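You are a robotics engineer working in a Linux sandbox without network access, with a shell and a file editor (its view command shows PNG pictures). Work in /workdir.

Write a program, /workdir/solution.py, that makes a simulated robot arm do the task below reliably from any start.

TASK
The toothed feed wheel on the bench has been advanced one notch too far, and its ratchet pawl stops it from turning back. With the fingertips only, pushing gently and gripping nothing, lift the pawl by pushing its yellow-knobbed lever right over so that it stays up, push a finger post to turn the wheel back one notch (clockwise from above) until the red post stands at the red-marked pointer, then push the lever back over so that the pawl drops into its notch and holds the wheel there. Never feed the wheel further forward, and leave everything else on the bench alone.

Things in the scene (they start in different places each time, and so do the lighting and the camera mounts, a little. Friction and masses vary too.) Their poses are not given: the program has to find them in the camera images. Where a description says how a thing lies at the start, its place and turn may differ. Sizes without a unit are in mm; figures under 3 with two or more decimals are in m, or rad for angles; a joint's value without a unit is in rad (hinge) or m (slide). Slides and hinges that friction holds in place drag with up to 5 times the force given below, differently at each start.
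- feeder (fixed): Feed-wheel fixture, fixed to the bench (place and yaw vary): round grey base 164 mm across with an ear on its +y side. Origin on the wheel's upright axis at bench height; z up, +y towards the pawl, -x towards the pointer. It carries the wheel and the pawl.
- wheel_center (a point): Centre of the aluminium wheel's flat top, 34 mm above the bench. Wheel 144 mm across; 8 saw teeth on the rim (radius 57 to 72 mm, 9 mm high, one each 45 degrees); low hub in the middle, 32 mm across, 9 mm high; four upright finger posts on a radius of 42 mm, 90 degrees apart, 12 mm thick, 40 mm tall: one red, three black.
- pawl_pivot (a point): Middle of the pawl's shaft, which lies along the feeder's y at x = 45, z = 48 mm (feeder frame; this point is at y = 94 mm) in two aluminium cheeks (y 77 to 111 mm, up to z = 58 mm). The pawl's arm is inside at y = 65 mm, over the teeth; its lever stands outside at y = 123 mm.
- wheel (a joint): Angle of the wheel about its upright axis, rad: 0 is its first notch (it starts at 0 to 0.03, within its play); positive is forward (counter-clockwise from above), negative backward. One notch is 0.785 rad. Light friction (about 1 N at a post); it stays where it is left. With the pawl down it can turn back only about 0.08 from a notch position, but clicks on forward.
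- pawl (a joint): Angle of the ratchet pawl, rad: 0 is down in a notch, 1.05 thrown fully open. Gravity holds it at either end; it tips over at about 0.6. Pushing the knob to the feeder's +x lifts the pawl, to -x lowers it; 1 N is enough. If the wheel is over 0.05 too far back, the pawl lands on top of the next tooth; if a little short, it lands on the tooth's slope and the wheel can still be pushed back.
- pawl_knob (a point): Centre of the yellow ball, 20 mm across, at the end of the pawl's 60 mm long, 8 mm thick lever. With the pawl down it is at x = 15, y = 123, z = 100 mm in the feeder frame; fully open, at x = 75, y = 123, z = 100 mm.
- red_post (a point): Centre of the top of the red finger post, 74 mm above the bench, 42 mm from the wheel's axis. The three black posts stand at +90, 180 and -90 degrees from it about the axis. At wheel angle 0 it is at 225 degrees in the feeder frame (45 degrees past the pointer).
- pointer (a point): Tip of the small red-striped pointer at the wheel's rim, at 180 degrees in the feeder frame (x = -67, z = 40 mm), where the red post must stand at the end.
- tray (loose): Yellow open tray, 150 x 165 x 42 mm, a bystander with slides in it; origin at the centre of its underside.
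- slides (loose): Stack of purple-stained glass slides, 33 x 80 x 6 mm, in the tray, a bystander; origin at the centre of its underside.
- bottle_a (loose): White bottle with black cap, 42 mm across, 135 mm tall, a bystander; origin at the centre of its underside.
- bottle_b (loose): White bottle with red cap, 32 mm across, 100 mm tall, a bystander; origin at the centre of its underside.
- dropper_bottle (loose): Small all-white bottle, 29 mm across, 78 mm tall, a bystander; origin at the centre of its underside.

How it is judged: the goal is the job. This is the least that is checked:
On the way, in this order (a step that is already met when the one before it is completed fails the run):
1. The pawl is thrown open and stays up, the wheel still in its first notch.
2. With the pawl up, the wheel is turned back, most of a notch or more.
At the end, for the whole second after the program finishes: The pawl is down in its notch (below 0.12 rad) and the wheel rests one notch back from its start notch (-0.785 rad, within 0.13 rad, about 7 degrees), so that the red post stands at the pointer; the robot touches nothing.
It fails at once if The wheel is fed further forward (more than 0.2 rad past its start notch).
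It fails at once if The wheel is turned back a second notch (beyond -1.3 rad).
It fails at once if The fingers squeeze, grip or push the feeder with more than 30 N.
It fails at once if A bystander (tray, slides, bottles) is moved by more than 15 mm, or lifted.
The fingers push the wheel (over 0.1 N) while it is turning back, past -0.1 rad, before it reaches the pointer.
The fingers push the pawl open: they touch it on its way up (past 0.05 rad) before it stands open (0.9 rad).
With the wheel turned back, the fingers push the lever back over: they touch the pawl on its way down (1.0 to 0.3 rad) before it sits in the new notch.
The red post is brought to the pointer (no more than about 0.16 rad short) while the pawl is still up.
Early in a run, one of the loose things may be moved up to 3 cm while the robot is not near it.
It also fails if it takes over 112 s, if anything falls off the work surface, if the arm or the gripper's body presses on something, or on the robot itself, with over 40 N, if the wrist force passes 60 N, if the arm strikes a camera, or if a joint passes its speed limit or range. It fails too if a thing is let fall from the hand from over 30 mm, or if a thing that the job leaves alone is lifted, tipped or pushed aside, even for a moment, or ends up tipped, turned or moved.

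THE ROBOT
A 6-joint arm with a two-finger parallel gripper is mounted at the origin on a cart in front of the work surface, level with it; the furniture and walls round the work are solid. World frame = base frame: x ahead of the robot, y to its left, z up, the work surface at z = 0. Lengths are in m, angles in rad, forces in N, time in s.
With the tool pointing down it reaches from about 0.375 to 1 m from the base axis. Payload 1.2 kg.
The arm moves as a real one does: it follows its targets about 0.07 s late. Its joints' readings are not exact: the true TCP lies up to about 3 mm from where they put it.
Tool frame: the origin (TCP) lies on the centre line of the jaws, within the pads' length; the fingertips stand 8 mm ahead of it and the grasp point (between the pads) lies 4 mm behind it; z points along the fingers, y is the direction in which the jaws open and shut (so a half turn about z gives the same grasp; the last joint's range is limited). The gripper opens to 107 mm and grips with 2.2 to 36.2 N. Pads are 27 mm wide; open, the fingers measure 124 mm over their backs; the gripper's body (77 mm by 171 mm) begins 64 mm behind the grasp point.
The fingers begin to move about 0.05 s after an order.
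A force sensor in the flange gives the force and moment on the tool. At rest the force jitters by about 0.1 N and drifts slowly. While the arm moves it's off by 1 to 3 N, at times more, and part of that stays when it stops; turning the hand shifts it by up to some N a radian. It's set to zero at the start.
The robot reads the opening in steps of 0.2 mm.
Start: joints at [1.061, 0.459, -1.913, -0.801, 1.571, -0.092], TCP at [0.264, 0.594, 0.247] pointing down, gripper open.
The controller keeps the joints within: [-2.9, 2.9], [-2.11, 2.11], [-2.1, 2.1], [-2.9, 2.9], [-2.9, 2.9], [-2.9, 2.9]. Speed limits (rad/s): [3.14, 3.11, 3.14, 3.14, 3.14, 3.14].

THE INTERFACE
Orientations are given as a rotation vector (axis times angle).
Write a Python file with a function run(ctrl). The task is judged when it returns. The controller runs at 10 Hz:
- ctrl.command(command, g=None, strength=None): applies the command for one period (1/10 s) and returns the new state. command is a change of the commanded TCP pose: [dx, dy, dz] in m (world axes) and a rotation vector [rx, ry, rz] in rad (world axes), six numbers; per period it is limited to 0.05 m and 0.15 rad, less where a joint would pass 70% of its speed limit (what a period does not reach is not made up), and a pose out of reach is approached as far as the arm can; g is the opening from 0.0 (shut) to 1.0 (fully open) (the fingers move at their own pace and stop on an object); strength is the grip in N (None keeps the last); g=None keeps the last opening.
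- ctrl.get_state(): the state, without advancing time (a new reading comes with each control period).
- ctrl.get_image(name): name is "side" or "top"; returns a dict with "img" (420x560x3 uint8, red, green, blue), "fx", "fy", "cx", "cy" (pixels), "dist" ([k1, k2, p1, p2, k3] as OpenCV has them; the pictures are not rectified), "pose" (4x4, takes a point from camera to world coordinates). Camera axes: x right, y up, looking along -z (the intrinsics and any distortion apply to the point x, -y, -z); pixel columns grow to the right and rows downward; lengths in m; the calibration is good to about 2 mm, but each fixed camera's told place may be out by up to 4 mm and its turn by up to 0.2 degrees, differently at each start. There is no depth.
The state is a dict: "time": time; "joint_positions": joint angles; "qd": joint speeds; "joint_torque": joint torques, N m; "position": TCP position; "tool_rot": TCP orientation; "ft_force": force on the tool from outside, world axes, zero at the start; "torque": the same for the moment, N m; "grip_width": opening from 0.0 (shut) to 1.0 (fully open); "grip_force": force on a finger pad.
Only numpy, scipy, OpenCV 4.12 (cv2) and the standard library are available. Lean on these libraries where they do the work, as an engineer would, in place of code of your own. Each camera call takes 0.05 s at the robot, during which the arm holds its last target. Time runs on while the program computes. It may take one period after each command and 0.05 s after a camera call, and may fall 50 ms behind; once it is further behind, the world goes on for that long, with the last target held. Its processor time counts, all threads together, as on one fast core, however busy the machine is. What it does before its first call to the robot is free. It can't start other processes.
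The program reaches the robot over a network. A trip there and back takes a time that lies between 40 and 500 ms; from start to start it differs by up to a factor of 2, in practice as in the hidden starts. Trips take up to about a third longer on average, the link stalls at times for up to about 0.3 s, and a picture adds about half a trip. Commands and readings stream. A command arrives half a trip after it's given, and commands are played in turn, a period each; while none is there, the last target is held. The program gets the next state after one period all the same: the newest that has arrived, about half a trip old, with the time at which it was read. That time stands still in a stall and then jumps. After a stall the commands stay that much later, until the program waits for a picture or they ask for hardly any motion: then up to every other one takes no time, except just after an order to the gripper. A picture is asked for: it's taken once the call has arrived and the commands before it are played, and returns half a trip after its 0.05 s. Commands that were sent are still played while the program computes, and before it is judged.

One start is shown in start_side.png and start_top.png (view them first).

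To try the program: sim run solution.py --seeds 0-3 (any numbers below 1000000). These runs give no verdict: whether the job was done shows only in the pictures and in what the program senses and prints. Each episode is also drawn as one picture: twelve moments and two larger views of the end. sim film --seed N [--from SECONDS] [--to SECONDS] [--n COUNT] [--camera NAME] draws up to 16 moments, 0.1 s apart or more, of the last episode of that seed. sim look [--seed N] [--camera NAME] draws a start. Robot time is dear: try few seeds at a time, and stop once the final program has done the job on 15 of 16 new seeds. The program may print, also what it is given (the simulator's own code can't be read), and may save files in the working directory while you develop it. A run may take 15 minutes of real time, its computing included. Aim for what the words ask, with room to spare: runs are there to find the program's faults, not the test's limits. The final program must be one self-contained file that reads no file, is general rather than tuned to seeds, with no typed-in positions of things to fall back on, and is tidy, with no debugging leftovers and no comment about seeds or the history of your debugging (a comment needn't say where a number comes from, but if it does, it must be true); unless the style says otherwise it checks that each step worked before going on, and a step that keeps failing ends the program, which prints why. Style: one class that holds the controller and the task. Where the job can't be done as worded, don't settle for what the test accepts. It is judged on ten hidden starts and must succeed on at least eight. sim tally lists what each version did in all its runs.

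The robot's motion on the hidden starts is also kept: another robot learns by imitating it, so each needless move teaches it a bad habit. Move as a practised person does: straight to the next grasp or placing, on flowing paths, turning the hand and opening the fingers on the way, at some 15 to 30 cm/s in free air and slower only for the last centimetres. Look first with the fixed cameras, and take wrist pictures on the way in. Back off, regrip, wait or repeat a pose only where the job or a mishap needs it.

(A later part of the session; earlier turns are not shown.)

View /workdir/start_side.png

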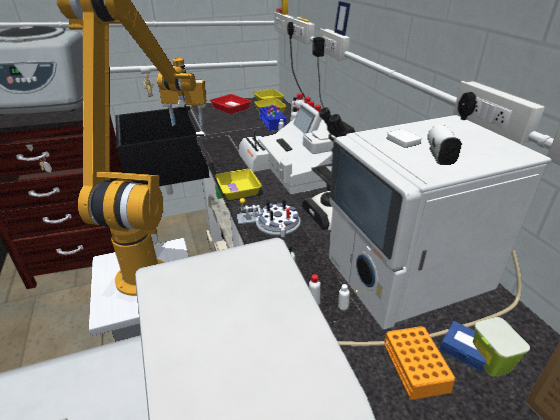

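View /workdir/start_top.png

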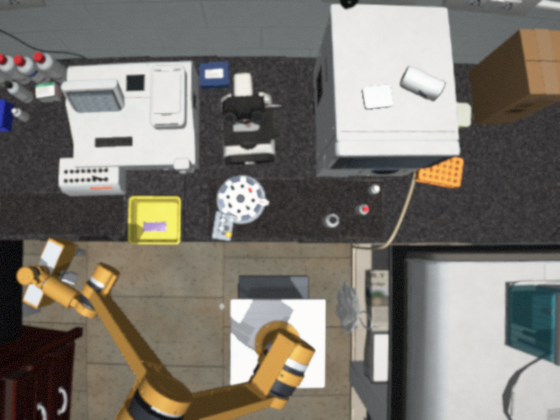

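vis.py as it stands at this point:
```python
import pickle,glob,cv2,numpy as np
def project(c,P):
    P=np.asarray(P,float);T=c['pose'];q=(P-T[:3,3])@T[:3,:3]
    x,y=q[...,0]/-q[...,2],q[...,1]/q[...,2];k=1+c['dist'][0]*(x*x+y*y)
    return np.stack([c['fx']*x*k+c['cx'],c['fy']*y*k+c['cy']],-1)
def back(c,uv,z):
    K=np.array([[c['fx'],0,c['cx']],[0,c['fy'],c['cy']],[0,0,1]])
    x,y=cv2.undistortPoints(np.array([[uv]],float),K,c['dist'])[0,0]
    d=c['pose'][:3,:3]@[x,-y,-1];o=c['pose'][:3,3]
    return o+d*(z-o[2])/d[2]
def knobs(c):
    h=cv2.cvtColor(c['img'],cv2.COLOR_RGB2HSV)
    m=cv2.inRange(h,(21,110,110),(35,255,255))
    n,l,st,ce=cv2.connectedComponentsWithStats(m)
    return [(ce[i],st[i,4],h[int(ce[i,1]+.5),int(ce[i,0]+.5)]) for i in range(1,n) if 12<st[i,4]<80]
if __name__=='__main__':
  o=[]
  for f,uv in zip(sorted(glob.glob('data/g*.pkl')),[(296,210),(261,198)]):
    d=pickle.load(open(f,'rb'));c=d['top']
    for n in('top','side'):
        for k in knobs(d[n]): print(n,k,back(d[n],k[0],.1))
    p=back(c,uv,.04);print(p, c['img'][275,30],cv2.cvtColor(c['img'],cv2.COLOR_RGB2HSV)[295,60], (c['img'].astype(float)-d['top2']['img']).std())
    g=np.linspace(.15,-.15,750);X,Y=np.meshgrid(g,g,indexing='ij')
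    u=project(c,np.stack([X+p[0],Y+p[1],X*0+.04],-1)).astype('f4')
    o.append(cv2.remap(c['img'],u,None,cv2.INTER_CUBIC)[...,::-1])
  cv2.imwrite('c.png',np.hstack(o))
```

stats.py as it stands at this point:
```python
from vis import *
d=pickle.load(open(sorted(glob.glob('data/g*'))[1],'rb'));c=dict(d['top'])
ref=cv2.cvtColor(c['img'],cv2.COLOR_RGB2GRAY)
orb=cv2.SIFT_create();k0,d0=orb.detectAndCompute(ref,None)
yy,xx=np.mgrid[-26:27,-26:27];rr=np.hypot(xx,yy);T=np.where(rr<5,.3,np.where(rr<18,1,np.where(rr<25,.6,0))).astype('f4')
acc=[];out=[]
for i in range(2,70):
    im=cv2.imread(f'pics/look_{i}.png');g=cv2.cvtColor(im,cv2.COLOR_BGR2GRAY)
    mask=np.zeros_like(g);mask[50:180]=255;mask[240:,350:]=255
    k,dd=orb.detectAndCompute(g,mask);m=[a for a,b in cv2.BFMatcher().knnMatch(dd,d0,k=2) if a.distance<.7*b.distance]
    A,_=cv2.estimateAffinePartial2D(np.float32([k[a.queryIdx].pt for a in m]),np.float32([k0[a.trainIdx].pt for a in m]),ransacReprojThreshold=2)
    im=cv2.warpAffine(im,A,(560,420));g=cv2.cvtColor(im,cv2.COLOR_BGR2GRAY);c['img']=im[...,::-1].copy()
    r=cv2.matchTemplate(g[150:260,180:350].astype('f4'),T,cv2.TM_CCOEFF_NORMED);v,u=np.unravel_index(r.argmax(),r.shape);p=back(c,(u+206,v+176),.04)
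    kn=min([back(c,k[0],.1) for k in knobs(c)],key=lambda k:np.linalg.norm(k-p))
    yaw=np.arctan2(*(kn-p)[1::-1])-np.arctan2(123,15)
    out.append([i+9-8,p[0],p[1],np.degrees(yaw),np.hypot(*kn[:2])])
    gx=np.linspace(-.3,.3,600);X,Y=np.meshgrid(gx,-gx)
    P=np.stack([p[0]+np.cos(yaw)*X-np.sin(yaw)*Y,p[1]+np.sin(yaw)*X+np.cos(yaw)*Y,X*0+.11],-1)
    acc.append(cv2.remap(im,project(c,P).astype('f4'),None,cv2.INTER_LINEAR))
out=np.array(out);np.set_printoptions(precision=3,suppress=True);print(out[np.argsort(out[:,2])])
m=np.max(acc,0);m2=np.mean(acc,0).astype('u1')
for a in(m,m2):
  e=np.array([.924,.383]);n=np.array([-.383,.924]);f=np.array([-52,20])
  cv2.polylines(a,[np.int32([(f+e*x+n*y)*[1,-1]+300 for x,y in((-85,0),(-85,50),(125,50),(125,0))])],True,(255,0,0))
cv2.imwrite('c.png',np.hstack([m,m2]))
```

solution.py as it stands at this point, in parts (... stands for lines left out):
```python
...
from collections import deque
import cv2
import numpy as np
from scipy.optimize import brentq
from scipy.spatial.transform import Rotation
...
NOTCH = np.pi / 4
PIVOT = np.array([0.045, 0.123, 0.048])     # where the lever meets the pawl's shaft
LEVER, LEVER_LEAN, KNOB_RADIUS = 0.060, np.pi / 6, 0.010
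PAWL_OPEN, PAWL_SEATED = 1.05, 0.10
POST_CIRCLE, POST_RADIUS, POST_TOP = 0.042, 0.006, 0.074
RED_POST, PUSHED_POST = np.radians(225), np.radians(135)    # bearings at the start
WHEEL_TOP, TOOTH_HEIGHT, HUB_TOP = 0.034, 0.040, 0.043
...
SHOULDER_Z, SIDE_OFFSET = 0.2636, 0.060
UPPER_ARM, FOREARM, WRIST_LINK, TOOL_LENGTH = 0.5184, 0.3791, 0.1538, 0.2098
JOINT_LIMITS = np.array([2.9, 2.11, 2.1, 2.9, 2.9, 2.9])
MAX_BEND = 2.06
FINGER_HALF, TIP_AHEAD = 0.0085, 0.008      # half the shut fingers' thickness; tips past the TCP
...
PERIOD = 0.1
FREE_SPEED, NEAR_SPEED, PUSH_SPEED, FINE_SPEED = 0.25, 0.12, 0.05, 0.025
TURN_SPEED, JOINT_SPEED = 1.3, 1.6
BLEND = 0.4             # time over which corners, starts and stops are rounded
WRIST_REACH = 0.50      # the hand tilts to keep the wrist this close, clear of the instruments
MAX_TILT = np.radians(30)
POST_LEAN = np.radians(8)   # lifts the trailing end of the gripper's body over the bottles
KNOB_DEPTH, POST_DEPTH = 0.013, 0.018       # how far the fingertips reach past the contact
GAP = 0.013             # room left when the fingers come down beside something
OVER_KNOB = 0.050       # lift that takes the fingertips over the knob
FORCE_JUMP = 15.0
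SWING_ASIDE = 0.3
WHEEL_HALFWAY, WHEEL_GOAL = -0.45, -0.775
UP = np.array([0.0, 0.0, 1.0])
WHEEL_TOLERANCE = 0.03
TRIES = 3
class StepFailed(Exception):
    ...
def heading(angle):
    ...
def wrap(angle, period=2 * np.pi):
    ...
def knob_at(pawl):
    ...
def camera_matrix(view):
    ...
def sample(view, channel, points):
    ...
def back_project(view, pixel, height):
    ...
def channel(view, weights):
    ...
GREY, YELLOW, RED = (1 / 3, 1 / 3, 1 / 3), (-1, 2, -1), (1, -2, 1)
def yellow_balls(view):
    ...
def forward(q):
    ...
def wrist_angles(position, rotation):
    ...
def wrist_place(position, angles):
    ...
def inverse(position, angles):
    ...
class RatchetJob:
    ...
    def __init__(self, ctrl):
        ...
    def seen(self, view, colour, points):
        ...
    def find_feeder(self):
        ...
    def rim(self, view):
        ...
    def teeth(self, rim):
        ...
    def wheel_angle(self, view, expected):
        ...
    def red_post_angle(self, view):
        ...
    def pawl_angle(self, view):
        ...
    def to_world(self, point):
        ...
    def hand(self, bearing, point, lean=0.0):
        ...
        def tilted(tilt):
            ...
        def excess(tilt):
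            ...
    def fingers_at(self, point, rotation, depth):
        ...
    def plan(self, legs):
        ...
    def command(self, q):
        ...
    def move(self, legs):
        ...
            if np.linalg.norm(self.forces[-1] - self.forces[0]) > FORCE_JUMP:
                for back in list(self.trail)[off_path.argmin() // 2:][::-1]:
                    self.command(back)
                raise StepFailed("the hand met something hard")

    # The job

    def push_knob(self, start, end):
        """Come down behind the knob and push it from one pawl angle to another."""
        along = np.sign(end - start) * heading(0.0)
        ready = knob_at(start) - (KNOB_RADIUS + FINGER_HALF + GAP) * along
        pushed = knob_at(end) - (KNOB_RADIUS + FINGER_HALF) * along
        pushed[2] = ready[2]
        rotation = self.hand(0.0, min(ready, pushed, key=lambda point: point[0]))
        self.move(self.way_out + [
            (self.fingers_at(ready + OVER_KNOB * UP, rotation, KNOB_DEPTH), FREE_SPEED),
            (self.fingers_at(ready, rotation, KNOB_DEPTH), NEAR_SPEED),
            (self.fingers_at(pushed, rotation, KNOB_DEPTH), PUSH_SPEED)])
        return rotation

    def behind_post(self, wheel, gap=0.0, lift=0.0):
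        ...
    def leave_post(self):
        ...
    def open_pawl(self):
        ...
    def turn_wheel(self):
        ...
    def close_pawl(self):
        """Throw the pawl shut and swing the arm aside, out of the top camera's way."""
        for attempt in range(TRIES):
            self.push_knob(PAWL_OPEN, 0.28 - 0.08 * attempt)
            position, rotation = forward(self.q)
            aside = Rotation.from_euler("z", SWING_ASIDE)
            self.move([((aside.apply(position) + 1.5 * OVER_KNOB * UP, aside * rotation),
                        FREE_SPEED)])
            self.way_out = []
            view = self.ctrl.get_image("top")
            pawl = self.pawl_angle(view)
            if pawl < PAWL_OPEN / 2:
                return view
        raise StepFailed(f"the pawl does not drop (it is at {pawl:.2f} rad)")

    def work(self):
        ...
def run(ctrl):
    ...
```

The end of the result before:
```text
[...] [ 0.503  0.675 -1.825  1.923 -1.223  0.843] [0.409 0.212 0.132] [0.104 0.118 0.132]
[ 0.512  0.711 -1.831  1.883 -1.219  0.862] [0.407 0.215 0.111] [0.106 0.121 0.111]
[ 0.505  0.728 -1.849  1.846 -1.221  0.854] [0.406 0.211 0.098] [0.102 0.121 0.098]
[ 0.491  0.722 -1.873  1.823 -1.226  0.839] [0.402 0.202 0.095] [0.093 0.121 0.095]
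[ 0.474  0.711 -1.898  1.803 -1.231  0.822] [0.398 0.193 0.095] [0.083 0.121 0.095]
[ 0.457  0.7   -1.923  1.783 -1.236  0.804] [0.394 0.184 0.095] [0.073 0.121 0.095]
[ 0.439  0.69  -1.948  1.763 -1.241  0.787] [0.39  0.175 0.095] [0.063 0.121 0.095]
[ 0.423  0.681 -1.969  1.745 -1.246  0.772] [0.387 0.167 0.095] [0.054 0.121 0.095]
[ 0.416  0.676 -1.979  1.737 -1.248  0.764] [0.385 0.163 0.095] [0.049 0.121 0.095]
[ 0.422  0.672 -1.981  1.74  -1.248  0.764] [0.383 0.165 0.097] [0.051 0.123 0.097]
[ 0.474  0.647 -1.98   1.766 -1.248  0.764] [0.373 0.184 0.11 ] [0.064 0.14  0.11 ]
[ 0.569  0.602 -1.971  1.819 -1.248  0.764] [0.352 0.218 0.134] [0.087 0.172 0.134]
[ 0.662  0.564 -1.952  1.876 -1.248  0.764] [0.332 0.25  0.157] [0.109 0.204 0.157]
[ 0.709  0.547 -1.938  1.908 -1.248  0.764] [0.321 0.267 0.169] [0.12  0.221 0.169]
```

```bash
cd /workdir; python3 - <<'E'
s=open('solution.py').read()
s=s.replace("def push_knob(self, start, end):","def push_knob(self, start, end, lean=0.0):").replace("key=lambda point: point[0]))","key=lambda point: point[0]), lean)").replace("0.28 - 0.08 * attempt)","0.28 - 0.08 * attempt, -CLOSING_LEAN)")
s=s.replace("KNOB_DEPTH, POST_DEPTH =","CLOSING_LEAN = np.radians(10)\nKNOB_DEPTH, POST_DEPTH =")
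open('solution.py','w').write(s)
E
python3 clear.py | head -14
cat > mkdev.py <<'E'
import sys
s=open('solution.py').read()
extra=open(sys.argv[1]).read() if len(sys.argv)>1 else ''
s+='''
import pickle,time
class Rec:
    def __init__(s,c): s.c=c;s.log=[];s.ims=[];s.job=None
    def get_state(s): return s.c.get_state()
    def command(s,*a,**k):
        st=s.c.command(*a,**k);s.log.append((st,s.job.q));return st
    def get_image(s,n):
        v=s.c.get_image(n);s.ims.append((n,v,s.c.get_state(),s.job.q,len(s.log)));return v
def run(ctrl):
    r=Rec(ctrl);j=r.job=RatchetJob(r)
    for name in ('pawl_angle','wheel_angle','red_post_angle'):
        def w(*a,f=getattr(j,name),name=name):
            x=f(*a);print(name,round(float(x),3),end='; ');return x
        setattr(j,name,w)
    try: j.work()
    except StepFailed as e: print('Stopped:',e)
    print('\\nfeeder',j.origin.round(3),j.frame.as_rotvec(degrees=True)[2].round(1),'bias',(j.camera_bias*1e3).round(1),'lag',round(j.post_lag*1e3,1),'t',ctrl.get_state()['time'])
    r.get_image('side')
    pickle.dump((r.log,r.ims,j.origin,j.frame.as_rotvec()),open(f'data/r{int(time.time()*1000)}_{int(j.origin[1]*1e4)}.pkl','wb'))
'''+extra
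open('dev.py','w').write(s)
E
cat > show.py <<'E'
import pickle,glob,sys,numpy as np,cv2
from solution import *
from vis import project
np.set_printoptions(precision=3,suppress=True,linewidth=170)
fs=sorted(glob.glob('data/r*.pkl'))[-int(sys.argv[1]):];rows=[]
for f in fs:
    log,ims,o,fr=pickle.load(open(f,'rb'));row=[]
    for n,v,st,q,k in ims[2:]:
        u=project(v,o+[-.02,.03,.06]).astype(int);row.append(cv2.resize(v['img'][u[1]-55:u[1]+55,u[0]-55:u[0]+55,::-1],None,fx=3,fy=3,interpolation=cv2.INTER_CUBIC))
    print(f,'track err mm',[np.round((st['position']-forward(q)[0])*1e3,1).tolist() for n,v,st,q,k in ims[2:-1]])
    F=np.array([s['ft_force'] for s,_ in log]);print('  max jump',np.linalg.norm(F[5:]-F[:-5],axis=1).max().round(1))
    rows.append(np.hstack((row+[np.zeros((330,330,3),'u1')]*6)[:6]))
    if len(sys.argv)>2:
        for s,q in log: print(round(s['time'],2),forward(q)[0],s['position'],s['joint_positions'],s['ft_force'].round(1))
cv2.imwrite('c.png',np.vstack(rows))
E
python3 mkdev.py; sim run dev.py --seeds 1; python3 show.py 1 v
```

View /workdir/c.png

```text
instr micro analyser rack knob0 fingerpawl knob tipz elbow q4
(0.478, -0.042, 37) [0.046 0.007 0.052 0.148 0.053 0.017 0.015 0.051 0.04  0.969] 0.071 12.6
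(0.501, -0.033, 49) [0.039 0.023 0.064 0.139 0.053 0.017 0.015 0.051 0.04  0.972] 0.094 12.8
(0.501, -0.029, 62) [0.025 0.036 0.097 0.146 0.053 0.018 0.015 0.051 0.04  0.943] 0.115 13.0
(0.498, 0.003, 94) [0.013 0.062 0.141 0.146 0.053 0.018 0.015 0.051 0.04  0.791] 0.15 13.3
(0.479, 0.026, 97) [0.025 0.06  0.159 0.163 0.053 0.019 0.015 0.051 0.04  0.734] 0.151 13.4
(0.46, 0.056, 45) [0.11  0.049 0.08  0.119 0.053 0.017 0.015 0.051 0.04  0.946] 0.08 12.5
(0.467, 0.108, 95) [0.047 0.059 0.132 0.171 0.053 0.019 0.015 0.051 0.04  0.779] 0.149 13.1
(0.461, 0.127, 54) [0.183 0.075 0.114 0.089 0.053 0.017 0.015 0.051 0.04  0.943] 0.103 12.4
(0.495, 0.172, 89) [0.117 0.061 0.084 0.147 0.053 0.017 0.015 0.051 0.04  0.995] 0.148 12.7
(0.488, 0.186, 80) [0.166 0.069 0.084 0.123 0.053 0.017 0.015 0.051 0.04  1.018] 0.14 12.6
(0.478, 0.156, 57) [0.205 0.062 0.087 0.071 0.053 0.017 0.015 0.051 0.041 0.914] 0.107 12.4
(0.5, 0.17, 45) [0.251 0.023 0.043 0.016 0.053 0.017 0.015 0.051 0.18  0.674] 0.087 12.5
(0.46, 0.05, 98) [0.031 0.064 0.175 0.174 0.053 0.019 0.015 0.051 0.04  0.744] 0.149 13.3
seed 1: ran (18.39 s)
  peaks (forces smoothed over 0.04 s; joint_speed as a share of its limit): {'wrist_N': 23.64, 'joint_speed': 0.66}
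  printed:
    pawl_angle 1.1; wheel_angle -0.612; wheel_angle -0.769; Stopped: the hand met something hard
    
    feeder [0.477 0.07  0.   ] 67.1 bias [ 3.3 -1.9  0. ] lag -6.5 t 16.125
seed 1 drawn, picture: /workdir/pics/film_4_1.png
1 run
data/r1799218091420_698.pkl track err mm [[-4.8, 2.6, 0.1], [-4.6, 2.7, 0.3], [-4.8, 2.7, 0.3]]
  max jump 23.5
1.15 [0.264 0.592 0.245] [0.264 0.594 0.246] [ 1.061  0.459 -1.913 -0.8    1.571 -0.092] [-0.   0.2  0. ]
1.23 [0.265 0.586 0.243] [0.264 0.594 0.246] [ 1.061  0.459 -1.913 -0.8    1.571 -0.092] [-0.3 -0.1 -0.1]
1.38 [0.267 0.577 0.24 ] [0.264 0.594 0.246] [ 1.061  0.459 -1.913 -0.8    1.571 -0.092] [-0.1  0.1 -0. ]
1.42 [0.269 0.564 0.237] [0.264 0.594 0.246] [ 1.061  0.459 -1.913 -0.8    1.571 -0.092] [-0.   0.1 -0.1]
1.48 [0.272 0.548 0.234] [0.264 0.594 0.246] [ 1.061  0.459 -1.913 -0.8    1.571 -0.092] [ 0.1 -0.2 -0. ]
1.68 [0.275 0.533 0.231] [0.265 0.59  0.244] [ 1.064  0.459 -1.906 -0.769  1.547 -0.088] [-0.1  0.4 -0.1]
1.77 [0.278 0.517 0.228] [0.265 0.586 0.244] [ 1.068  0.459 -1.897 -0.738  1.524 -0.083] [-0.7  1.3  0.4]
1.88 [0.281 0.502 0.226] [0.268 0.577 0.241] [ 1.077  0.461 -1.879 -0.667  1.467 -0.071] [-0.1  1.9  2.4]
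1.94 [0.284 0.487 0.223] [0.269 0.57  0.239] [ 1.084  0.463 -1.866 -0.615  1.424 -0.062] [1.7 2.8 0.8]
2.02 [0.287 0.471 0.22 ] [0.271 0.56  0.237] [ 1.094  0.468 -1.848 -0.54   1.361 -0.049] [-0.5  2.2  0.4]
2.19 [0.29  0.456 0.217] [0.275 0.533 0.232] [ 1.121  0.486 -1.812 -0.364  1.2   -0.016] [1.1 4.6 1. ]
2.28 [0.294 0.44  0.215] [0.278 0.519 0.23 ] [ 1.134  0.499 -1.801 -0.282  1.114  0.002] [0.  4.3 3. ]
2.36 [0.297 0.425 0.212] [0.28  0.507 0.228] [ 1.145  0.51  -1.798 -0.22   1.044  0.016] [-0.8  4.2  2.6]
2.48 [0.301 0.409 0.209] [0.284 0.489 0.224] [ 1.161  0.528 -1.801 -0.127  0.926  0.04 ] [-0.6  5.5  1.9]
2.58 [0.305 0.394 0.206] [0.287 0.473 0.222] [ 1.172  0.542 -1.814 -0.06   0.832  0.06 ] [-1.   6.9  1.9]
2.67 [0.311 0.383 0.205] [0.29  0.459 0.219] [ 1.181  0.553 -1.834 -0.005  0.744  0.077] [-1.   6.4  2.7]
2.78 [0.319 0.375 0.204] [0.294 0.442 0.216] [ 1.19   0.565 -1.865  0.055  0.639  0.099] [-2.2  8.1  3.3]
2.85 [0.33  0.37  0.204] [0.296 0.432 0.214] [ 1.193  0.572 -1.889  0.089  0.574  0.112] [-1.7  6.8  1.8]
2.95 [0.342 0.365 0.203] [0.3   0.416 0.211] [ 1.196  0.579 -1.929  0.139  0.474  0.132] [-4.4  7.   1.7]
3.06 [0.355 0.357 0.203] [0.304 0.4   0.208] [ 1.196  0.585 -1.976  0.195  0.363  0.154] [-3.8  7.3  0.4]
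3.12 [0.368 0.344 0.201] [0.307 0.391 0.207] [ 1.193  0.588 -2.002  0.234  0.293  0.168] [-3.4  7.7  1. ]
3.23 [0.378 0.325 0.199] [0.314 0.381 0.206] [ 1.183  0.591 -2.034  0.302  0.185  0.186] [-2.9  8.8 -0.9]
3.38 [0.384 0.303 0.195] [0.324 0.372 0.205] [ 1.163  0.609 -2.015  0.527  0.06   0.311] [-5.7  7.9 -0. ]
3.48 [0.388 0.279 0.191] [0.336 0.371 0.202] [ 1.139  0.612 -2.026  0.589 -0.047  0.306] [-3.6 10.6 -1.4]
3.55 [0.388 0.254 0.186] [0.344 0.363 0.202] [ 1.112  0.603 -2.032  0.686 -0.135  0.326] [-4.8  9.2 -1.4]
3.64 [0.386 0.229 0.18 ] [0.356 0.354 0.202] [ 1.072  0.595 -2.028  0.823 -0.248  0.362] [-3.6  8.8 -2.6]
3.74 [0.382 0.205 0.173] [0.368 0.339 0.199] [ 1.019  0.58  -2.028  0.966 -0.369  0.395] [-3.5  9.5 -1. ]
3.88 [0.376 0.182 0.166] [0.379 0.311 0.196] [ 0.938  0.555 -2.032  1.146 -0.524  0.434] [-5.1  9.6 -1.8]
3.98 [0.369 0.161 0.16 ] [0.383 0.285 0.192] [ 0.869  0.537 -2.036  1.273 -0.636  0.462] [-5.1  9.2 -0.6]
4.08 [0.363 0.143 0.154] [0.384 0.262 0.187] [ 0.807  0.525 -2.039  1.375 -0.732  0.484] [-3.8  9.1 -0.8]
4.14 [0.36  0.127 0.15 ] [0.383 0.248 0.184] [ 0.768  0.519 -2.041  1.432 -0.787  0.497] [-3.  10.5  0.4]
4.22 [0.359 0.115 0.146] [0.381 0.229 0.179] [ 0.716  0.514 -2.044  1.501 -0.856  0.513] [-3.4  8.2 -0.3]
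4.28 [0.36  0.107 0.14 ] [0.379 0.213 0.175] [ 0.669  0.513 -2.046  1.558 -0.917  0.526] [-3.2  9.8 -0.5]
4.38 [0.361 0.102 0.133] [0.373 0.19  0.168] [ 0.596  0.513 -2.049  1.639 -1.006  0.545] [-2.5  9.9  0.9]
4.58 [0.361 0.1   0.122] [0.36  0.15  0.156] [ 0.45   0.53  -2.043  1.784 -1.175  0.579] [0.1 8.3 1.7]
4.69 [0.361 0.101 0.111] [0.356 0.132 0.151] [ 0.359  0.552 -2.024  1.87  -1.273  0.597] [ 0.5  6.7 -0.3]
4.78 [0.362 0.102 0.103] [0.355 0.12  0.147] [ 0.295  0.574 -2.006  1.928 -1.34   0.609] [ 0.3  6.9 -0. ]
4.87 [0.363 0.105 0.098] [0.355 0.112 0.143] [ 0.248  0.595 -1.991  1.965 -1.387  0.617] [0.9 7.7 0.6]
4.98 [0.365 0.108 0.095] [0.357 0.105 0.134] [ 0.205  0.624 -1.977  1.989 -1.43   0.624] [-0.1  5.4  1.8]
5.08 [0.366 0.113 0.095] [0.357 0.103 0.124] [ 0.189  0.648 -1.975  1.985 -1.448  0.627] [-0.1  7.7  0.6]
5.18 [0.368 0.117 0.095] [0.357 0.103 0.113] [ 0.187  0.67  -1.977  1.964 -1.451  0.628] [0.6 7.2 0.9]
5.28 [0.37  0.122 0.095] [0.357 0.105 0.105] [ 0.191  0.687 -1.978  1.947 -1.451  0.631] [ 0.7  6.9 -0.8]
5.39 [0.372 0.127 0.095] [0.357 0.107 0.098] [ 0.198  0.701 -1.976  1.937 -1.451  0.638] [ 0.4  6.7 -0.3]
5.47 [0.374 0.131 0.095] [0.359 0.11  0.096] [ 0.205  0.708 -1.97   1.936 -1.45   0.644] [ 0.4  6.7 -0.1]
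5.58 [0.376 0.136 0.095] [0.361 0.114 0.096] [ 0.217  0.713 -1.96   1.943 -1.447  0.655] [-0.8  3.   5.3]
5.68 [0.378 0.14  0.095] [0.363 0.119 0.096] [ 0.227  0.715 -1.951  1.95  -1.447  0.666] [-0.2  6.5  1.4]
5.74 [0.38  0.145 0.095] [0.365 0.122 0.096] [ 0.234  0.717 -1.944  1.954 -1.447  0.672] [-0.1  6.4  1.7]
5.88 [0.382 0.15  0.095] [0.367 0.128 0.095] [ 0.249  0.723 -1.93   1.964 -1.446  0.686] [0.2 6.8 0.6]
5.97 [0.384 0.153 0.095] [0.368 0.131 0.095] [ 0.256  0.727 -1.923  1.969 -1.445  0.694] [-1.2  6.4  0.5]
6.08 [0.385 0.156 0.095] [0.37  0.136 0.095] [ 0.266  0.73  -1.913  1.977 -1.445  0.704] [1.1 6.4 1.3]
6.18 [0.385 0.158 0.095] [0.373 0.141 0.095] [ 0.278  0.735 -1.901  1.986 -1.443  0.716] [0.2 6.7 0.2]
6.28 [0.386 0.158 0.095] [0.374 0.146 0.095] [ 0.288  0.739 -1.89   1.994 -1.442  0.727] [-0.   7.2 -0.6]
6.37 [0.385 0.154 0.095] [0.376 0.149 0.095] [ 0.297  0.743 -1.881  2.001 -1.442  0.736] [ 0.2  6.6 -0.7]
6.47 [0.385 0.145 0.096] [0.378 0.154 0.095] [ 0.306  0.747 -1.871  2.008 -1.441  0.746] [ 1.1  7.1 -0.5]
6.58 [0.385 0.13  0.097] [0.379 0.158 0.095] [ 0.314  0.75  -1.862  2.015 -1.44   0.754] [1.1 7.3 0.2]
6.66 [0.387 0.111 0.099] [0.38  0.159 0.095] [ 0.318  0.752 -1.858  2.018 -1.439  0.758] [0.9 7.3 0.2]
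6.76 [0.394 0.09  0.1  ] [0.381 0.16  0.095] [ 0.32   0.753 -1.855  2.02  -1.439  0.761] [0.8 7.1 0.5]
6.86 [0.404 0.071 0.101] [0.381 0.16  0.095] [ 0.32   0.753 -1.854  2.021 -1.439  0.76 ] [1.5 8.3 0.2]
6.96 [0.419 0.053 0.102] [0.38  0.155 0.095] [ 0.308  0.751 -1.861  2.015 -1.44   0.747] [0.6 8.6 0.6]
7.08 [0.431 0.04  0.1  ] [0.38  0.142 0.096] [ 0.275  0.741 -1.88   2.001 -1.443  0.712] [0.3 7.7 0.7]
7.18 [0.439 0.03  0.096] [0.381 0.123 0.097] [ 0.229  0.726 -1.904  1.975 -1.444  0.65 ] [-0.5  8.  -1. ]
7.27 [0.444 0.025 0.089] [0.385 0.106 0.099] [ 0.187  0.709 -1.925  1.942 -1.443  0.578] [ 0.5  6.1 -0.1]
7.37 [0.446 0.023 0.079] [0.392 0.086 0.1  ] [ 0.136  0.687 -1.949  1.889 -1.437  0.468] [-0.8  6.9  1.6]
7.47 [0.446 0.023 0.072] [0.404 0.067 0.101] [ 0.092  0.663 -1.969  1.821 -1.426  0.34 ] [0.2 6.8 1.7]
7.58 [0.445 0.023 0.067] [0.419 0.05  0.102] [ 0.054  0.642 -1.987  1.742 -1.414  0.201] [-1.5  7.8  0.7]
7.66 [0.445 0.023 0.065] [0.428 0.039 0.101] [ 0.032  0.633 -1.998  1.687 -1.406  0.115] [-2.3  7.1  0.8]
7.76 [0.445 0.023 0.065] [0.436 0.031 0.096] [ 0.014  0.634 -2.009  1.632 -1.401  0.043] [-1.2  7.2  2.2]
8.62 [0.445 0.024 0.065] [0.441 0.026 0.065] [ 0.005  0.688 -2.027  1.534 -1.397 -0.007] [-2.1  8.9  0.3]
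8.7 [0.445 0.026 0.065] [0.441 0.026 0.065] [ 0.005  0.688 -2.027  1.534 -1.397 -0.007] [-2.2  9.   0.4]
8.8 [0.445 0.029 0.065] [0.441 0.026 0.065] [ 0.005  0.688 -2.027  1.534 -1.397 -0.007] [-2.3  9.   0. ]
8.93 [0.445 0.033 0.065] [0.441 0.026 0.065] [ 0.005  0.688 -2.027  1.534 -1.397 -0.007] [-2.4  8.9  0.4]
8.97 [0.444 0.038 0.065] [0.441 0.026 0.065] [ 0.005  0.688 -2.027  1.534 -1.397 -0.007] [-2.4  9.   0.2]
9.11 [0.444 0.043 0.065] [0.441 0.027 0.065] [ 0.008  0.688 -2.027  1.534 -1.396 -0.005] [-2.   7.8  0.3]
9.21 [0.443 0.048 0.065] [0.44  0.029 0.066] [ 0.013  0.688 -2.027  1.535 -1.393 -0.   ] [-1.9  8.3  1. ]
9.31 [0.443 0.051 0.065] [0.44  0.032 0.066] [ 0.022  0.688 -2.026  1.537 -1.389  0.008] [-1.8  9.3 -0.3]
9.4 [0.443 0.054 0.065] [0.439 0.035 0.066] [ 0.033  0.689 -2.024  1.541 -1.381  0.018] [-4.4  4.6 -1.4]
9.5 [0.443 0.055 0.065] [0.437 0.04  0.066] [ 0.046  0.691 -2.023  1.547 -1.375  0.031] [-7.   3.7  3.7]
9.62 [0.443 0.055 0.065] [0.437 0.046 0.065] [ 0.063  0.693 -2.021  1.549 -1.37   0.046] [-5.3  6.2  1.4]
10.43 [0.443 0.055 0.065] [0.438 0.058 0.065] [ 0.096  0.697 -2.013  1.555 -1.357  0.075] [-2.9  6.8  0.2]
10.53 [0.443 0.056 0.065] [0.438 0.058 0.065] [ 0.096  0.697 -2.013  1.555 -1.357  0.075] [-3.3  6.7 -0. ]
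10.62 [0.444 0.057 0.065] [0.438 0.058 0.065] [ 0.096  0.697 -2.013  1.555 -1.357  0.075] [-2.5  7.   0. ]
10.71 [0.444 0.059 0.065] [0.438 0.058 0.065] [ 0.096  0.697 -2.013  1.555 -1.357  0.075] [-2.5  6.8 -0.1]
10.86 [0.445 0.06  0.065] [0.438 0.058 0.065] [ 0.096  0.697 -2.013  1.555 -1.357  0.075] [-2.4  7.1  0.1]
10.96 [0.445 0.061 0.065] [0.438 0.058 0.065] [ 0.097  0.697 -2.012  1.556 -1.356  0.077] [-3.   6.3 -0. ]
11.06 [0.446 0.061 0.065] [0.438 0.059 0.065] [ 0.099  0.698 -2.011  1.558 -1.355  0.079] [-3.8  6.6  0.2]
11.82 [0.446 0.06  0.067] [0.441 0.064 0.065] [ 0.113  0.702 -2.     1.566 -1.35   0.091] [-3.1  6.3  0. ]
11.95 [0.446 0.059 0.073] [0.441 0.064 0.065] [ 0.113  0.702 -2.     1.566 -1.35   0.091] [-3.3  6.3  0.2]
12.04 [0.446 0.057 0.085] [0.441 0.064 0.065] [ 0.113  0.702 -2.     1.566 -1.35   0.091] [-2.7  6.3  0.2]
12.09 [0.446 0.056 0.102] [0.441 0.064 0.065] [ 0.113  0.702 -2.     1.566 -1.35   0.091] [-2.9  6.4  0.2]
12.23 [0.445 0.06  0.12 ] [0.441 0.064 0.065] [ 0.113  0.702 -2.     1.567 -1.35   0.091] [-2.7  7.4  0.1]
12.32 [0.443 0.071 0.134] [0.441 0.064 0.066] [ 0.111  0.7   -1.999  1.569 -1.351  0.089] [-1.4  8.  -0.6]
12.42 [0.439 0.087 0.142] [0.441 0.062 0.072] [ 0.107  0.689 -1.999  1.582 -1.353  0.085] [-2.2  8.3  0.3]
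12.52 [0.434 0.109 0.145] [0.441 0.06  0.084] [ 0.102  0.665 -1.995  1.608 -1.355  0.081] [-2.6  9.1  1.2]
12.62 [0.429 0.133 0.145] [0.441 0.059 0.104] [ 0.099  0.629 -1.986  1.651 -1.357  0.082] [-1.5  8.7 -0.3]
12.73 [0.424 0.158 0.145] [0.441 0.064 0.123] [ 0.107  0.594 -1.974  1.702 -1.362  0.111] [-1.8  7.3  1.8]
12.84 [0.418 0.18  0.144] [0.438 0.076 0.138] [ 0.131  0.572 -1.958  1.753 -1.37   0.175] [-0.9  8.5  1.1]
12.94 [0.414 0.197 0.141] [0.435 0.093 0.145] [ 0.164  0.565 -1.942  1.792 -1.381  0.256] [-0.3  8.4  1.6]
13.03 [0.411 0.208 0.134] [0.431 0.111 0.148] [ 0.2    0.569 -1.927  1.823 -1.393  0.342] [-1.3  7.6  1.7]
13.12 [0.41  0.214 0.125] [0.426 0.131 0.148] [ 0.239  0.579 -1.91   1.854 -1.408  0.444] [-0.3  8.4  1.8]
13.23 [0.41  0.214 0.114] [0.42  0.157 0.147] [ 0.291  0.595 -1.884  1.895 -1.428  0.573] [1.1 7.7 1.2]
13.33 [0.409 0.213 0.105] [0.415 0.18  0.146] [ 0.334  0.61  -1.86   1.928 -1.445  0.675] [0.5 9.3 1. ]
13.44 [0.408 0.211 0.099] [0.412 0.191 0.145] [ 0.356  0.62  -1.847  1.944 -1.455  0.739] [-1.   5.9  0.5]
13.5 [0.407 0.207 0.096] [0.41  0.2   0.143] [ 0.372  0.629 -1.837  1.952 -1.462  0.78 ] [-0.7  7.4  2. ]
13.61 [0.405 0.203 0.095] [0.407 0.212 0.135] [ 0.394  0.65  -1.827  1.956 -1.471  0.834] [0.1 6.7 1.2]
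13.71 [0.403 0.198 0.095] [0.406 0.217 0.125] [ 0.403  0.669 -1.825  1.944 -1.475  0.858] [-0.2  7.5  0.9]
13.84 [0.401 0.194 0.095] [0.405 0.217 0.11 ] [ 0.403  0.694 -1.833  1.914 -1.476  0.862] [ 0.   6.8 -0.1]
13.94 [0.399 0.189 0.095] [0.404 0.214 0.102] [ 0.4    0.705 -1.842  1.896 -1.477  0.858] [0.1 6.7 0.4]
14.04 [0.397 0.184 0.095] [0.403 0.211 0.097] [ 0.394  0.71  -1.852  1.881 -1.479  0.852] [0.5 6.4 1.6]
14.14 [0.395 0.18  0.095] [0.401 0.207 0.095] [ 0.386  0.71  -1.862  1.871 -1.481  0.844] [0.2 7.  1.2]
14.24 [0.393 0.175 0.095] [0.399 0.204 0.095] [ 0.377  0.705 -1.873  1.862 -1.486  0.835] [ 2.  13.8 10.2]
14.34 [0.391 0.17  0.095] [0.398 0.201 0.097] [ 0.369  0.698 -1.882  1.856 -1.493  0.825] [ 0.  19.7 19.6]
14.43 [0.391 0.17  0.095] [0.397 0.196 0.097] [ 0.361  0.693 -1.894  1.848 -1.489  0.817] [1.1 9.2 2.9]
14.51 [0.393 0.175 0.095] [0.394 0.191 0.096] [ 0.352  0.691 -1.905  1.842 -1.49   0.81 ] [0.6 7.9 0.9]
14.61 [0.395 0.18  0.095] [0.392 0.186 0.095] [ 0.342  0.688 -1.916  1.834 -1.493  0.801] [0.9 7.5 1.2]
14.72 [0.397 0.184 0.095] [0.39  0.18  0.095] [ 0.33   0.683 -1.929  1.825 -1.496  0.79 ] [0.5 6.7 1.3]
14.84 [0.399 0.189 0.095] [0.388 0.175 0.095] [ 0.319  0.678 -1.942  1.816 -1.499  0.779] [0.5 7.6 1.3]
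14.94 [0.401 0.194 0.095] [0.387 0.173 0.096] [ 0.313  0.675 -1.948  1.813 -1.5    0.775] [-0.8  7.1  1.1]
15.03 [0.403 0.198 0.095] [0.387 0.174 0.096] [ 0.316  0.676 -1.944  1.815 -1.5    0.778] [-0.1  5.8  1. ]
15.13 [0.405 0.203 0.095] [0.39  0.179 0.096] [ 0.327  0.68  -1.932  1.823 -1.497  0.787] [-0.   5.8  1.7]
15.15 [0.407 0.207 0.096] [0.39  0.18  0.096] [ 0.329  0.681 -1.93   1.824 -1.497  0.789] [-0.4  5.5  0.9]
15.25 [0.408 0.211 0.099] [0.392 0.185 0.096] [ 0.34   0.686 -1.919  1.832 -1.494  0.798] [ 0.3  6.7 -0.3]
15.43 [0.409 0.213 0.105] [0.395 0.193 0.095] [ 0.357  0.695 -1.899  1.845 -1.489  0.815] [0.6 5.8 1.8]
15.53 [0.41  0.214 0.114] [0.397 0.198 0.095] [ 0.367  0.699 -1.887  1.853 -1.487  0.824] [-0.3  6.8  0.7]
15.64 [0.41  0.214 0.125] [0.399 0.203 0.095] [ 0.378  0.704 -1.874  1.862 -1.484  0.835] [-0.7  5.9  0.2]
15.75 [0.411 0.208 0.134] [0.401 0.208 0.096] [ 0.387  0.709 -1.861  1.871 -1.481  0.845] [-0.6  7.4  0.3]
15.82 [0.414 0.197 0.141] [0.402 0.211 0.097] [ 0.393  0.711 -1.853  1.879 -1.479  0.851] [-0.2  7.1 -0.1]
15.94 [0.418 0.18  0.144] [0.404 0.214 0.101] [ 0.4    0.707 -1.842  1.896 -1.477  0.858] [0.6 6.  0.7]
16.04 [0.424 0.158 0.145] [0.404 0.216 0.108] [ 0.403  0.697 -1.834  1.914 -1.476  0.862] [-0.5  6.2 -0. ]
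16.12 [0.429 0.133 0.145] [0.405 0.217 0.117] [ 0.404  0.683 -1.829  1.932 -1.476  0.862] [ 0.1  6.1 -0.2]
```

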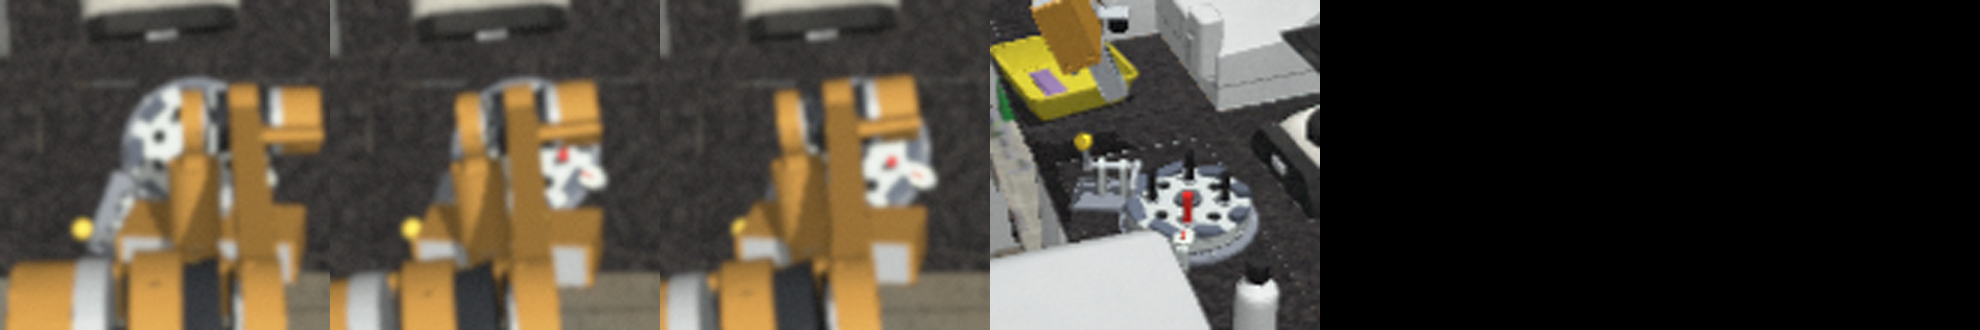

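```bash
cd /workdir; python3 - <<'E'
s=open('stats.py').read()
s=s.replace("    gx=np.l","""    yy,xx=np.mgrid[-9:10,-9:10];rr=np.hypot(xx,yy);TB=np.where(rr<4,.1,np.where(rr<7.5,1,0.1)).astype('f4')
    w=cv2.morphologyEx((g>110).astype('u1'),cv2.MORPH_CLOSE,np.ones((3,3)));w[:183]=0;w[238:]=0;w[:,390:]=0;cv2.circle(w,(int(u+206),int(v+176)),34,0,-1);w[:,:u+206]=0
    n,l,st,ce=cv2.connectedComponentsWithStats(w);k=max(range(1,n),key=lambda k:st[k,2]*st[k,3]*(st[k,2]<22)*(st[k,3]<20));b=back(c,ce[k],.08);out[-1]+=[b[0],b[1]]
    gx=np.l""").replace("np.degrees(yaw),","np.degrees(yaw)%360,")
s+="\nnp.save('poses.npy',out);print(np.percentile(out[:,5:],[0,5,50,95,100],axis=0))"
open('stats.py','w').write(s)
E
python3 stats.py | tail -5
cat > occ.py <<'E'
import pickle,glob,itertools
from solution import *
from vis import project
np.set_printoptions(precision=3,suppress=True,linewidth=170)
def cyl(a,b,r):
    a,b=np.array(a,float),np.array(b,float);d=(b-a)/np.linalg.norm(b-a);u=np.cross(d,[.3,.5,.8]);u/=np.linalg.norm(u);v=np.cross(d,u);t=np.linspace(0,6.28,12)[:,None]
    c=r*(np.cos(t)*u+np.sin(t)*v);return np.vstack([a+c,b+c])
def box(x,y,z): return np.array(list(itertools.product(x,y,z)))
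def parts(q):
    p,r=forward(q);R1=Rotation.from_euler('z',q[0]);a2=q[1];a3=a2-q[2];Y=np.array([0,1,0])
    E=np.array([UPPER_ARM*np.sin(a2),0,SHOULDER_Z+UPPER_ARM*np.cos(a2)]);W=E+FOREARM*np.array([np.sin(a3),0,np.cos(a3)])
    H=R1.inv().apply(p-r.apply([0,0,TOOL_LENGTH]));W6=W+.06*Y;f=(W-E)/FOREARM;n=np.cross(f,Y)
    arm=[cyl(W-.047*Y,W+.07*Y,.032),cyl(W6+.25*(H-W6),H,.026),np.array([c+n*k+Y*y for c in(E,W) for k in(-.035,.035) for y in(.008,.033)]),cyl(E-.02*Y,E+.16*Y,.055)]
    return [R1.apply(a) for a in arm]+[p+r.apply(b) for b in(box([-.024,.024],[-.086,.086],[-.068,-.17]),box([-.085,0],[-.022,.022],[-.068,-.12]),box([-.014,.014],[-.009,.009],[.008,-.07]),cyl([0,0,-.17],[0,0,-.27],.022))]
def hulls(cam,q): return [cv2.convexHull(project(cam,a).astype('f4')) for a in parts(q)]
ang=np.arange(0,360,3.)
def visible(cam,j,q):
    H=hulls(cam,q);ok=np.ones(len(ang),bool)
    for rad in(.054,.069):
        uv=project(cam,j.origin+j.frame.apply(rad*heading(np.radians(ang))+[0,0,.04]))
        ok&=np.array([all(cv2.pointPolygonTest(h,tuple(map(float,u)),True)<-1 for h in H) for u in uv])
    ok&=~((abs(ang-180)<12)|((ang>45)&(ang<85)))
    s=''.join('01'[int(o)] for o in np.r_[ok,ok]);return 3*max(map(len,s.split('0')))
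if __name__=='__main__':
    log,ims,o,fr=pickle.load(open(sorted(glob.glob('data/r*'))[0],'rb'));out=[]
    for n,v,st,q,k in ims[2:5]:
        im=cv2.resize(v['img'][150:270,200:320,::-1],None,fx=5,fy=5,interpolation=cv2.INTER_CUBIC)
        for h in hulls(v,st['joint_positions']): cv2.polylines(im,[np.int32((h-[200,150]+.5)*5)],True,(255,0,0))
        out.append(im)
    cv2.imwrite('c.png',np.hstack(out));cam=ims[0][1]
    import solution as S,clear
    for c in [(.478,-.042,37),(.501,-.029,62),(.498,.003,94),(.48,.03,65),(.479,.03,97),(.46,.056,45),(.477,.07,67),(.467,.108,95),(.461,.127,54),(.495,.172,89),(.478,.17,57)]:
        j=RatchetJob(clear.C());j.origin=np.array([c[0],c[1],0]);j.frame=Rotation.from_euler('z',c[2],degrees=True);print(c)
        for S.WRIST_REACH in(.5,.53,.56):
            row=[]
            for lean in(-16,-8,0,8,16):
                S.POST_LEAN=np.radians(lean);r=[]
                for w in(-.45,-.78):
                    p,R=j.behind_post(w);r.append(visible(cam,j,inverse(p,wrist_angles(p,R))))
                row.append('%3d/%3d'%tuple(r))
            print('  ',S.WRIST_REACH,'  '.join(row),'tilt',round(np.degrees(np.arcsin(R.apply([1,0,0])[2]))))
E
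python3 occ.py
```

View /workdir/c.png

```text
[[ 0.372 -0.23 ]
 [ 0.381 -0.225]
 [ 0.424 -0.193]
 [ 0.461 -0.16 ]
 [ 0.466 -0.146]]
(0.478, -0.042, 37)
   0.5 141/114   96/ 72   12/ 39   51/ 72   99/120 tilt -29
   0.53 129/108   99/ 60   24/  0   75/ 87   93/114 tilt -24
   0.56 108/ 60   81/ 66   42/  9    0/ 54   90/132 tilt -17
(0.501, -0.029, 62)
   0.5 183/180  183/171  153/132  114/ 87   42/  0 tilt -28
   0.53 174/171  171/165  147/126  108/ 45    0/ 33 tilt -22
   0.56 159/147  141/135  123/ 99   78/ 21    0/ 69 tilt -15
(0.498, 0.003, 94)
   0.5 189/186  189/198  210/216  216/216  216/162 tilt -27
   0.53 189/186  189/198  210/216  207/213  180/ 99 tilt -19
   0.56 189/186  189/198  174/198  150/150  132/ 57 tilt -12
(0.48, 0.03, 65)
   0.5 177/174  168/144  126/102   75/ 21   18/ 27 tilt -24
   0.53 165/138  150/138  123/ 99   33/ 54   48/ 57 tilt -18
   0.56 141/ 93  111/ 99   87/ 66   30/ 54   87/111 tilt -11
(0.479, 0.03, 97)
   0.5 189/186  189/210  216/216  207/213  189/114 tilt -22
   0.53 189/186  189/210  216/201  171/171  156/ 69 tilt -15
   0.56 189/186  177/195  120/132  117/ 69   33/  0 tilt -7
(0.46, 0.056, 45)
   0.5 117/ 96   69/  0   63/ 75   87/111  138/150 tilt -29
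   0.53 102/ 84   63/ 36   60/ 81  105/150  126/162 tilt -22
   0.56  75/ 60   54/ 36    9/ 12   66/129  153/144 tilt -13
(0.477, 0.07, 67)
   0.5 177/168  147/126  105/ 75   18/ 24   21/ 57 tilt -25
   0.53 147/150  147/123  105/ 48   48/ 57   51/ 72 tilt -19
   0.56 102/102  108/ 93   78/ 45   57/ 87  102/129 tilt -12
(0.467, 0.108, 95)
   0.5 186/177  159/189  216/189  162/132   75/ 21 tilt -21
   0.53 186/177  135/168  168/162  144/ 54   15/ 18 tilt -15
   0.56 162/ 81  102/126  117/105   84/ 27   42/ 63 tilt -8
(0.461, 0.127, 54)
   0.5  99/ 78   45/ 57   54/ 72  114/132  144/159 tilt -29
   0.53 102/ 69   36/ 75   81/ 99   99/117  141/171 tilt -26
   0.56  87/ 75   54/ 27   69/114  141/141  159/153 tilt -18
(0.495, 0.172, 89)
   0.5 180/198  177/153  138/114   93/  0    0/  0 tilt -29
   0.53 180/198  177/153  135/111   87/  0    0/  6 tilt -25
   0.56 171/177  168/147  129/102   27/ 33   30/ 42 tilt -19
(0.478, 0.17, 57)
   0.5  57/ 33   24/ 42   84/105  123/141  153/174 tilt -29
   0.53  81/ 57   57/ 69   66/ 90  123/141  153/174 tilt -29
   0.56  75/ 51   54/ 93   96/141  111/159  147/168 tilt -26
```

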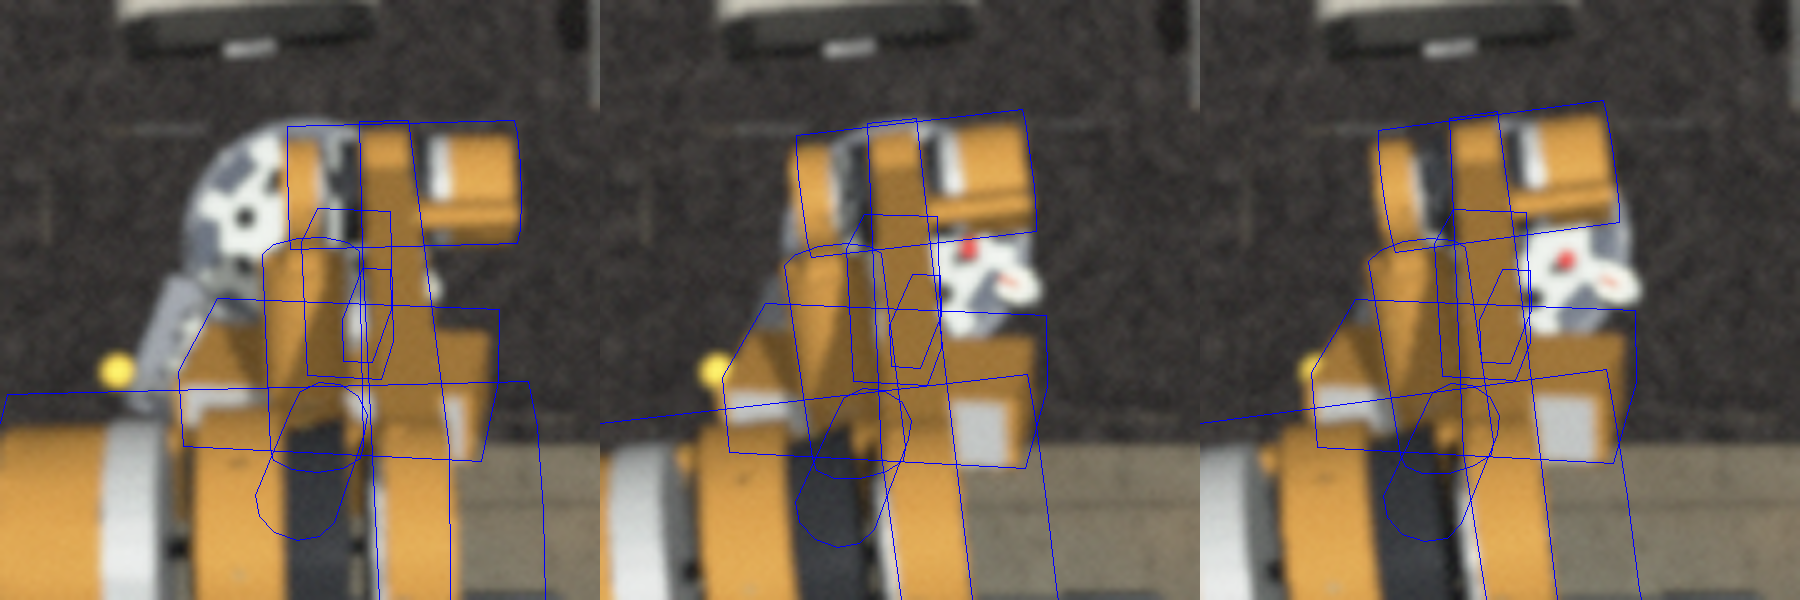

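```bash
cd /workdir; cat > rule.py <<'E'
from occ import *
import solution as S,clear
log,ims,o,fr=pickle.load(open(sorted(glob.glob('data/r*'))[0],'rb'));cam=ims[0][1];C=cam['pose'][:3,3]
P=np.load('poses.npy');rng=np.random.default_rng(0);rows=[]
for k in range(150):
    x,y,yaw=rng.uniform(.46,.502),rng.uniform(-.04,.185),rng.uniform(38,98)
    j=RatchetJob(clear.C());j.origin=np.array([x,y,0]);j.frame=Rotation.from_euler('z',yaw,degrees=True)
    for lean in range(-20,13,4):
        S.POST_LEAN=np.radians(lean);r=[]
        for w in(-.45,-.78):
            p,R=j.behind_post(w);q=inverse(p,wrist_angles(p,R));r.append(visible(cam,j,q))
        base,reach,h=wrist_place(p,wrist_angles(p,R));W=Rotation.from_euler('z',base).apply([reach,0,h+SHOULDER_Z])
        sh=C+(W-C)*(C[2]-.04)/(C[2]-W[2]);off=(sh-j.origin)@heading(base+np.pi/2)
        rows.append([x,y,yaw,lean,off,min(r)])
rows=np.array(rows);np.save('rule.npy',rows)
for a in np.arange(-.14,.14,.01):
    m=(rows[:,4]>=a)&(rows[:,4]<a+.01)
    if m.any(): print(round(a,2),m.sum(),np.percentile(rows[m,5],[0,10,50]))
E
python3 rule.py
```

```text
-0.14 53 [132.  150.6 165. ]
-0.13 52 [114.  135.  151.5]
-0.12 59 [108.  118.8 141. ]
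-0.11 56 [ 93. 108. 126.]
-0.1 56 [ 87.  93. 114.]
-0.09 52 [ 69.   84.3 105. ]
-0.08 48 [51. 66. 87.]
-0.07 54 [15.  51.9 72. ]
-0.06 46 [ 0. 15. 42.]
-0.05 52 [ 0.  6. 24.]
-0.04 45 [ 0.  0. 12.]
-0.03 48 [ 0.  0. 18.]
-0.02 38 [0. 0. 9.]
-0.01 38 [ 0.   3.  19.5]
0.0 34 [ 0.   3.  22.5]
0.01 36 [ 3.  10.5 33. ]
0.02 31 [ 6. 21. 51.]
0.03 29 [48.  59.4 75. ]
0.04 33 [ 69.   79.2 102. ]
0.05 25 [ 93. 105. 120.]
0.06 25 [114.  124.2 135. ]
0.07 19 [132.  136.8 147. ]
0.08 20 [144.  149.7 160.5]
0.09 16 [174. 177. 177.]
0.1 4 [177.  177.  178.5]
```

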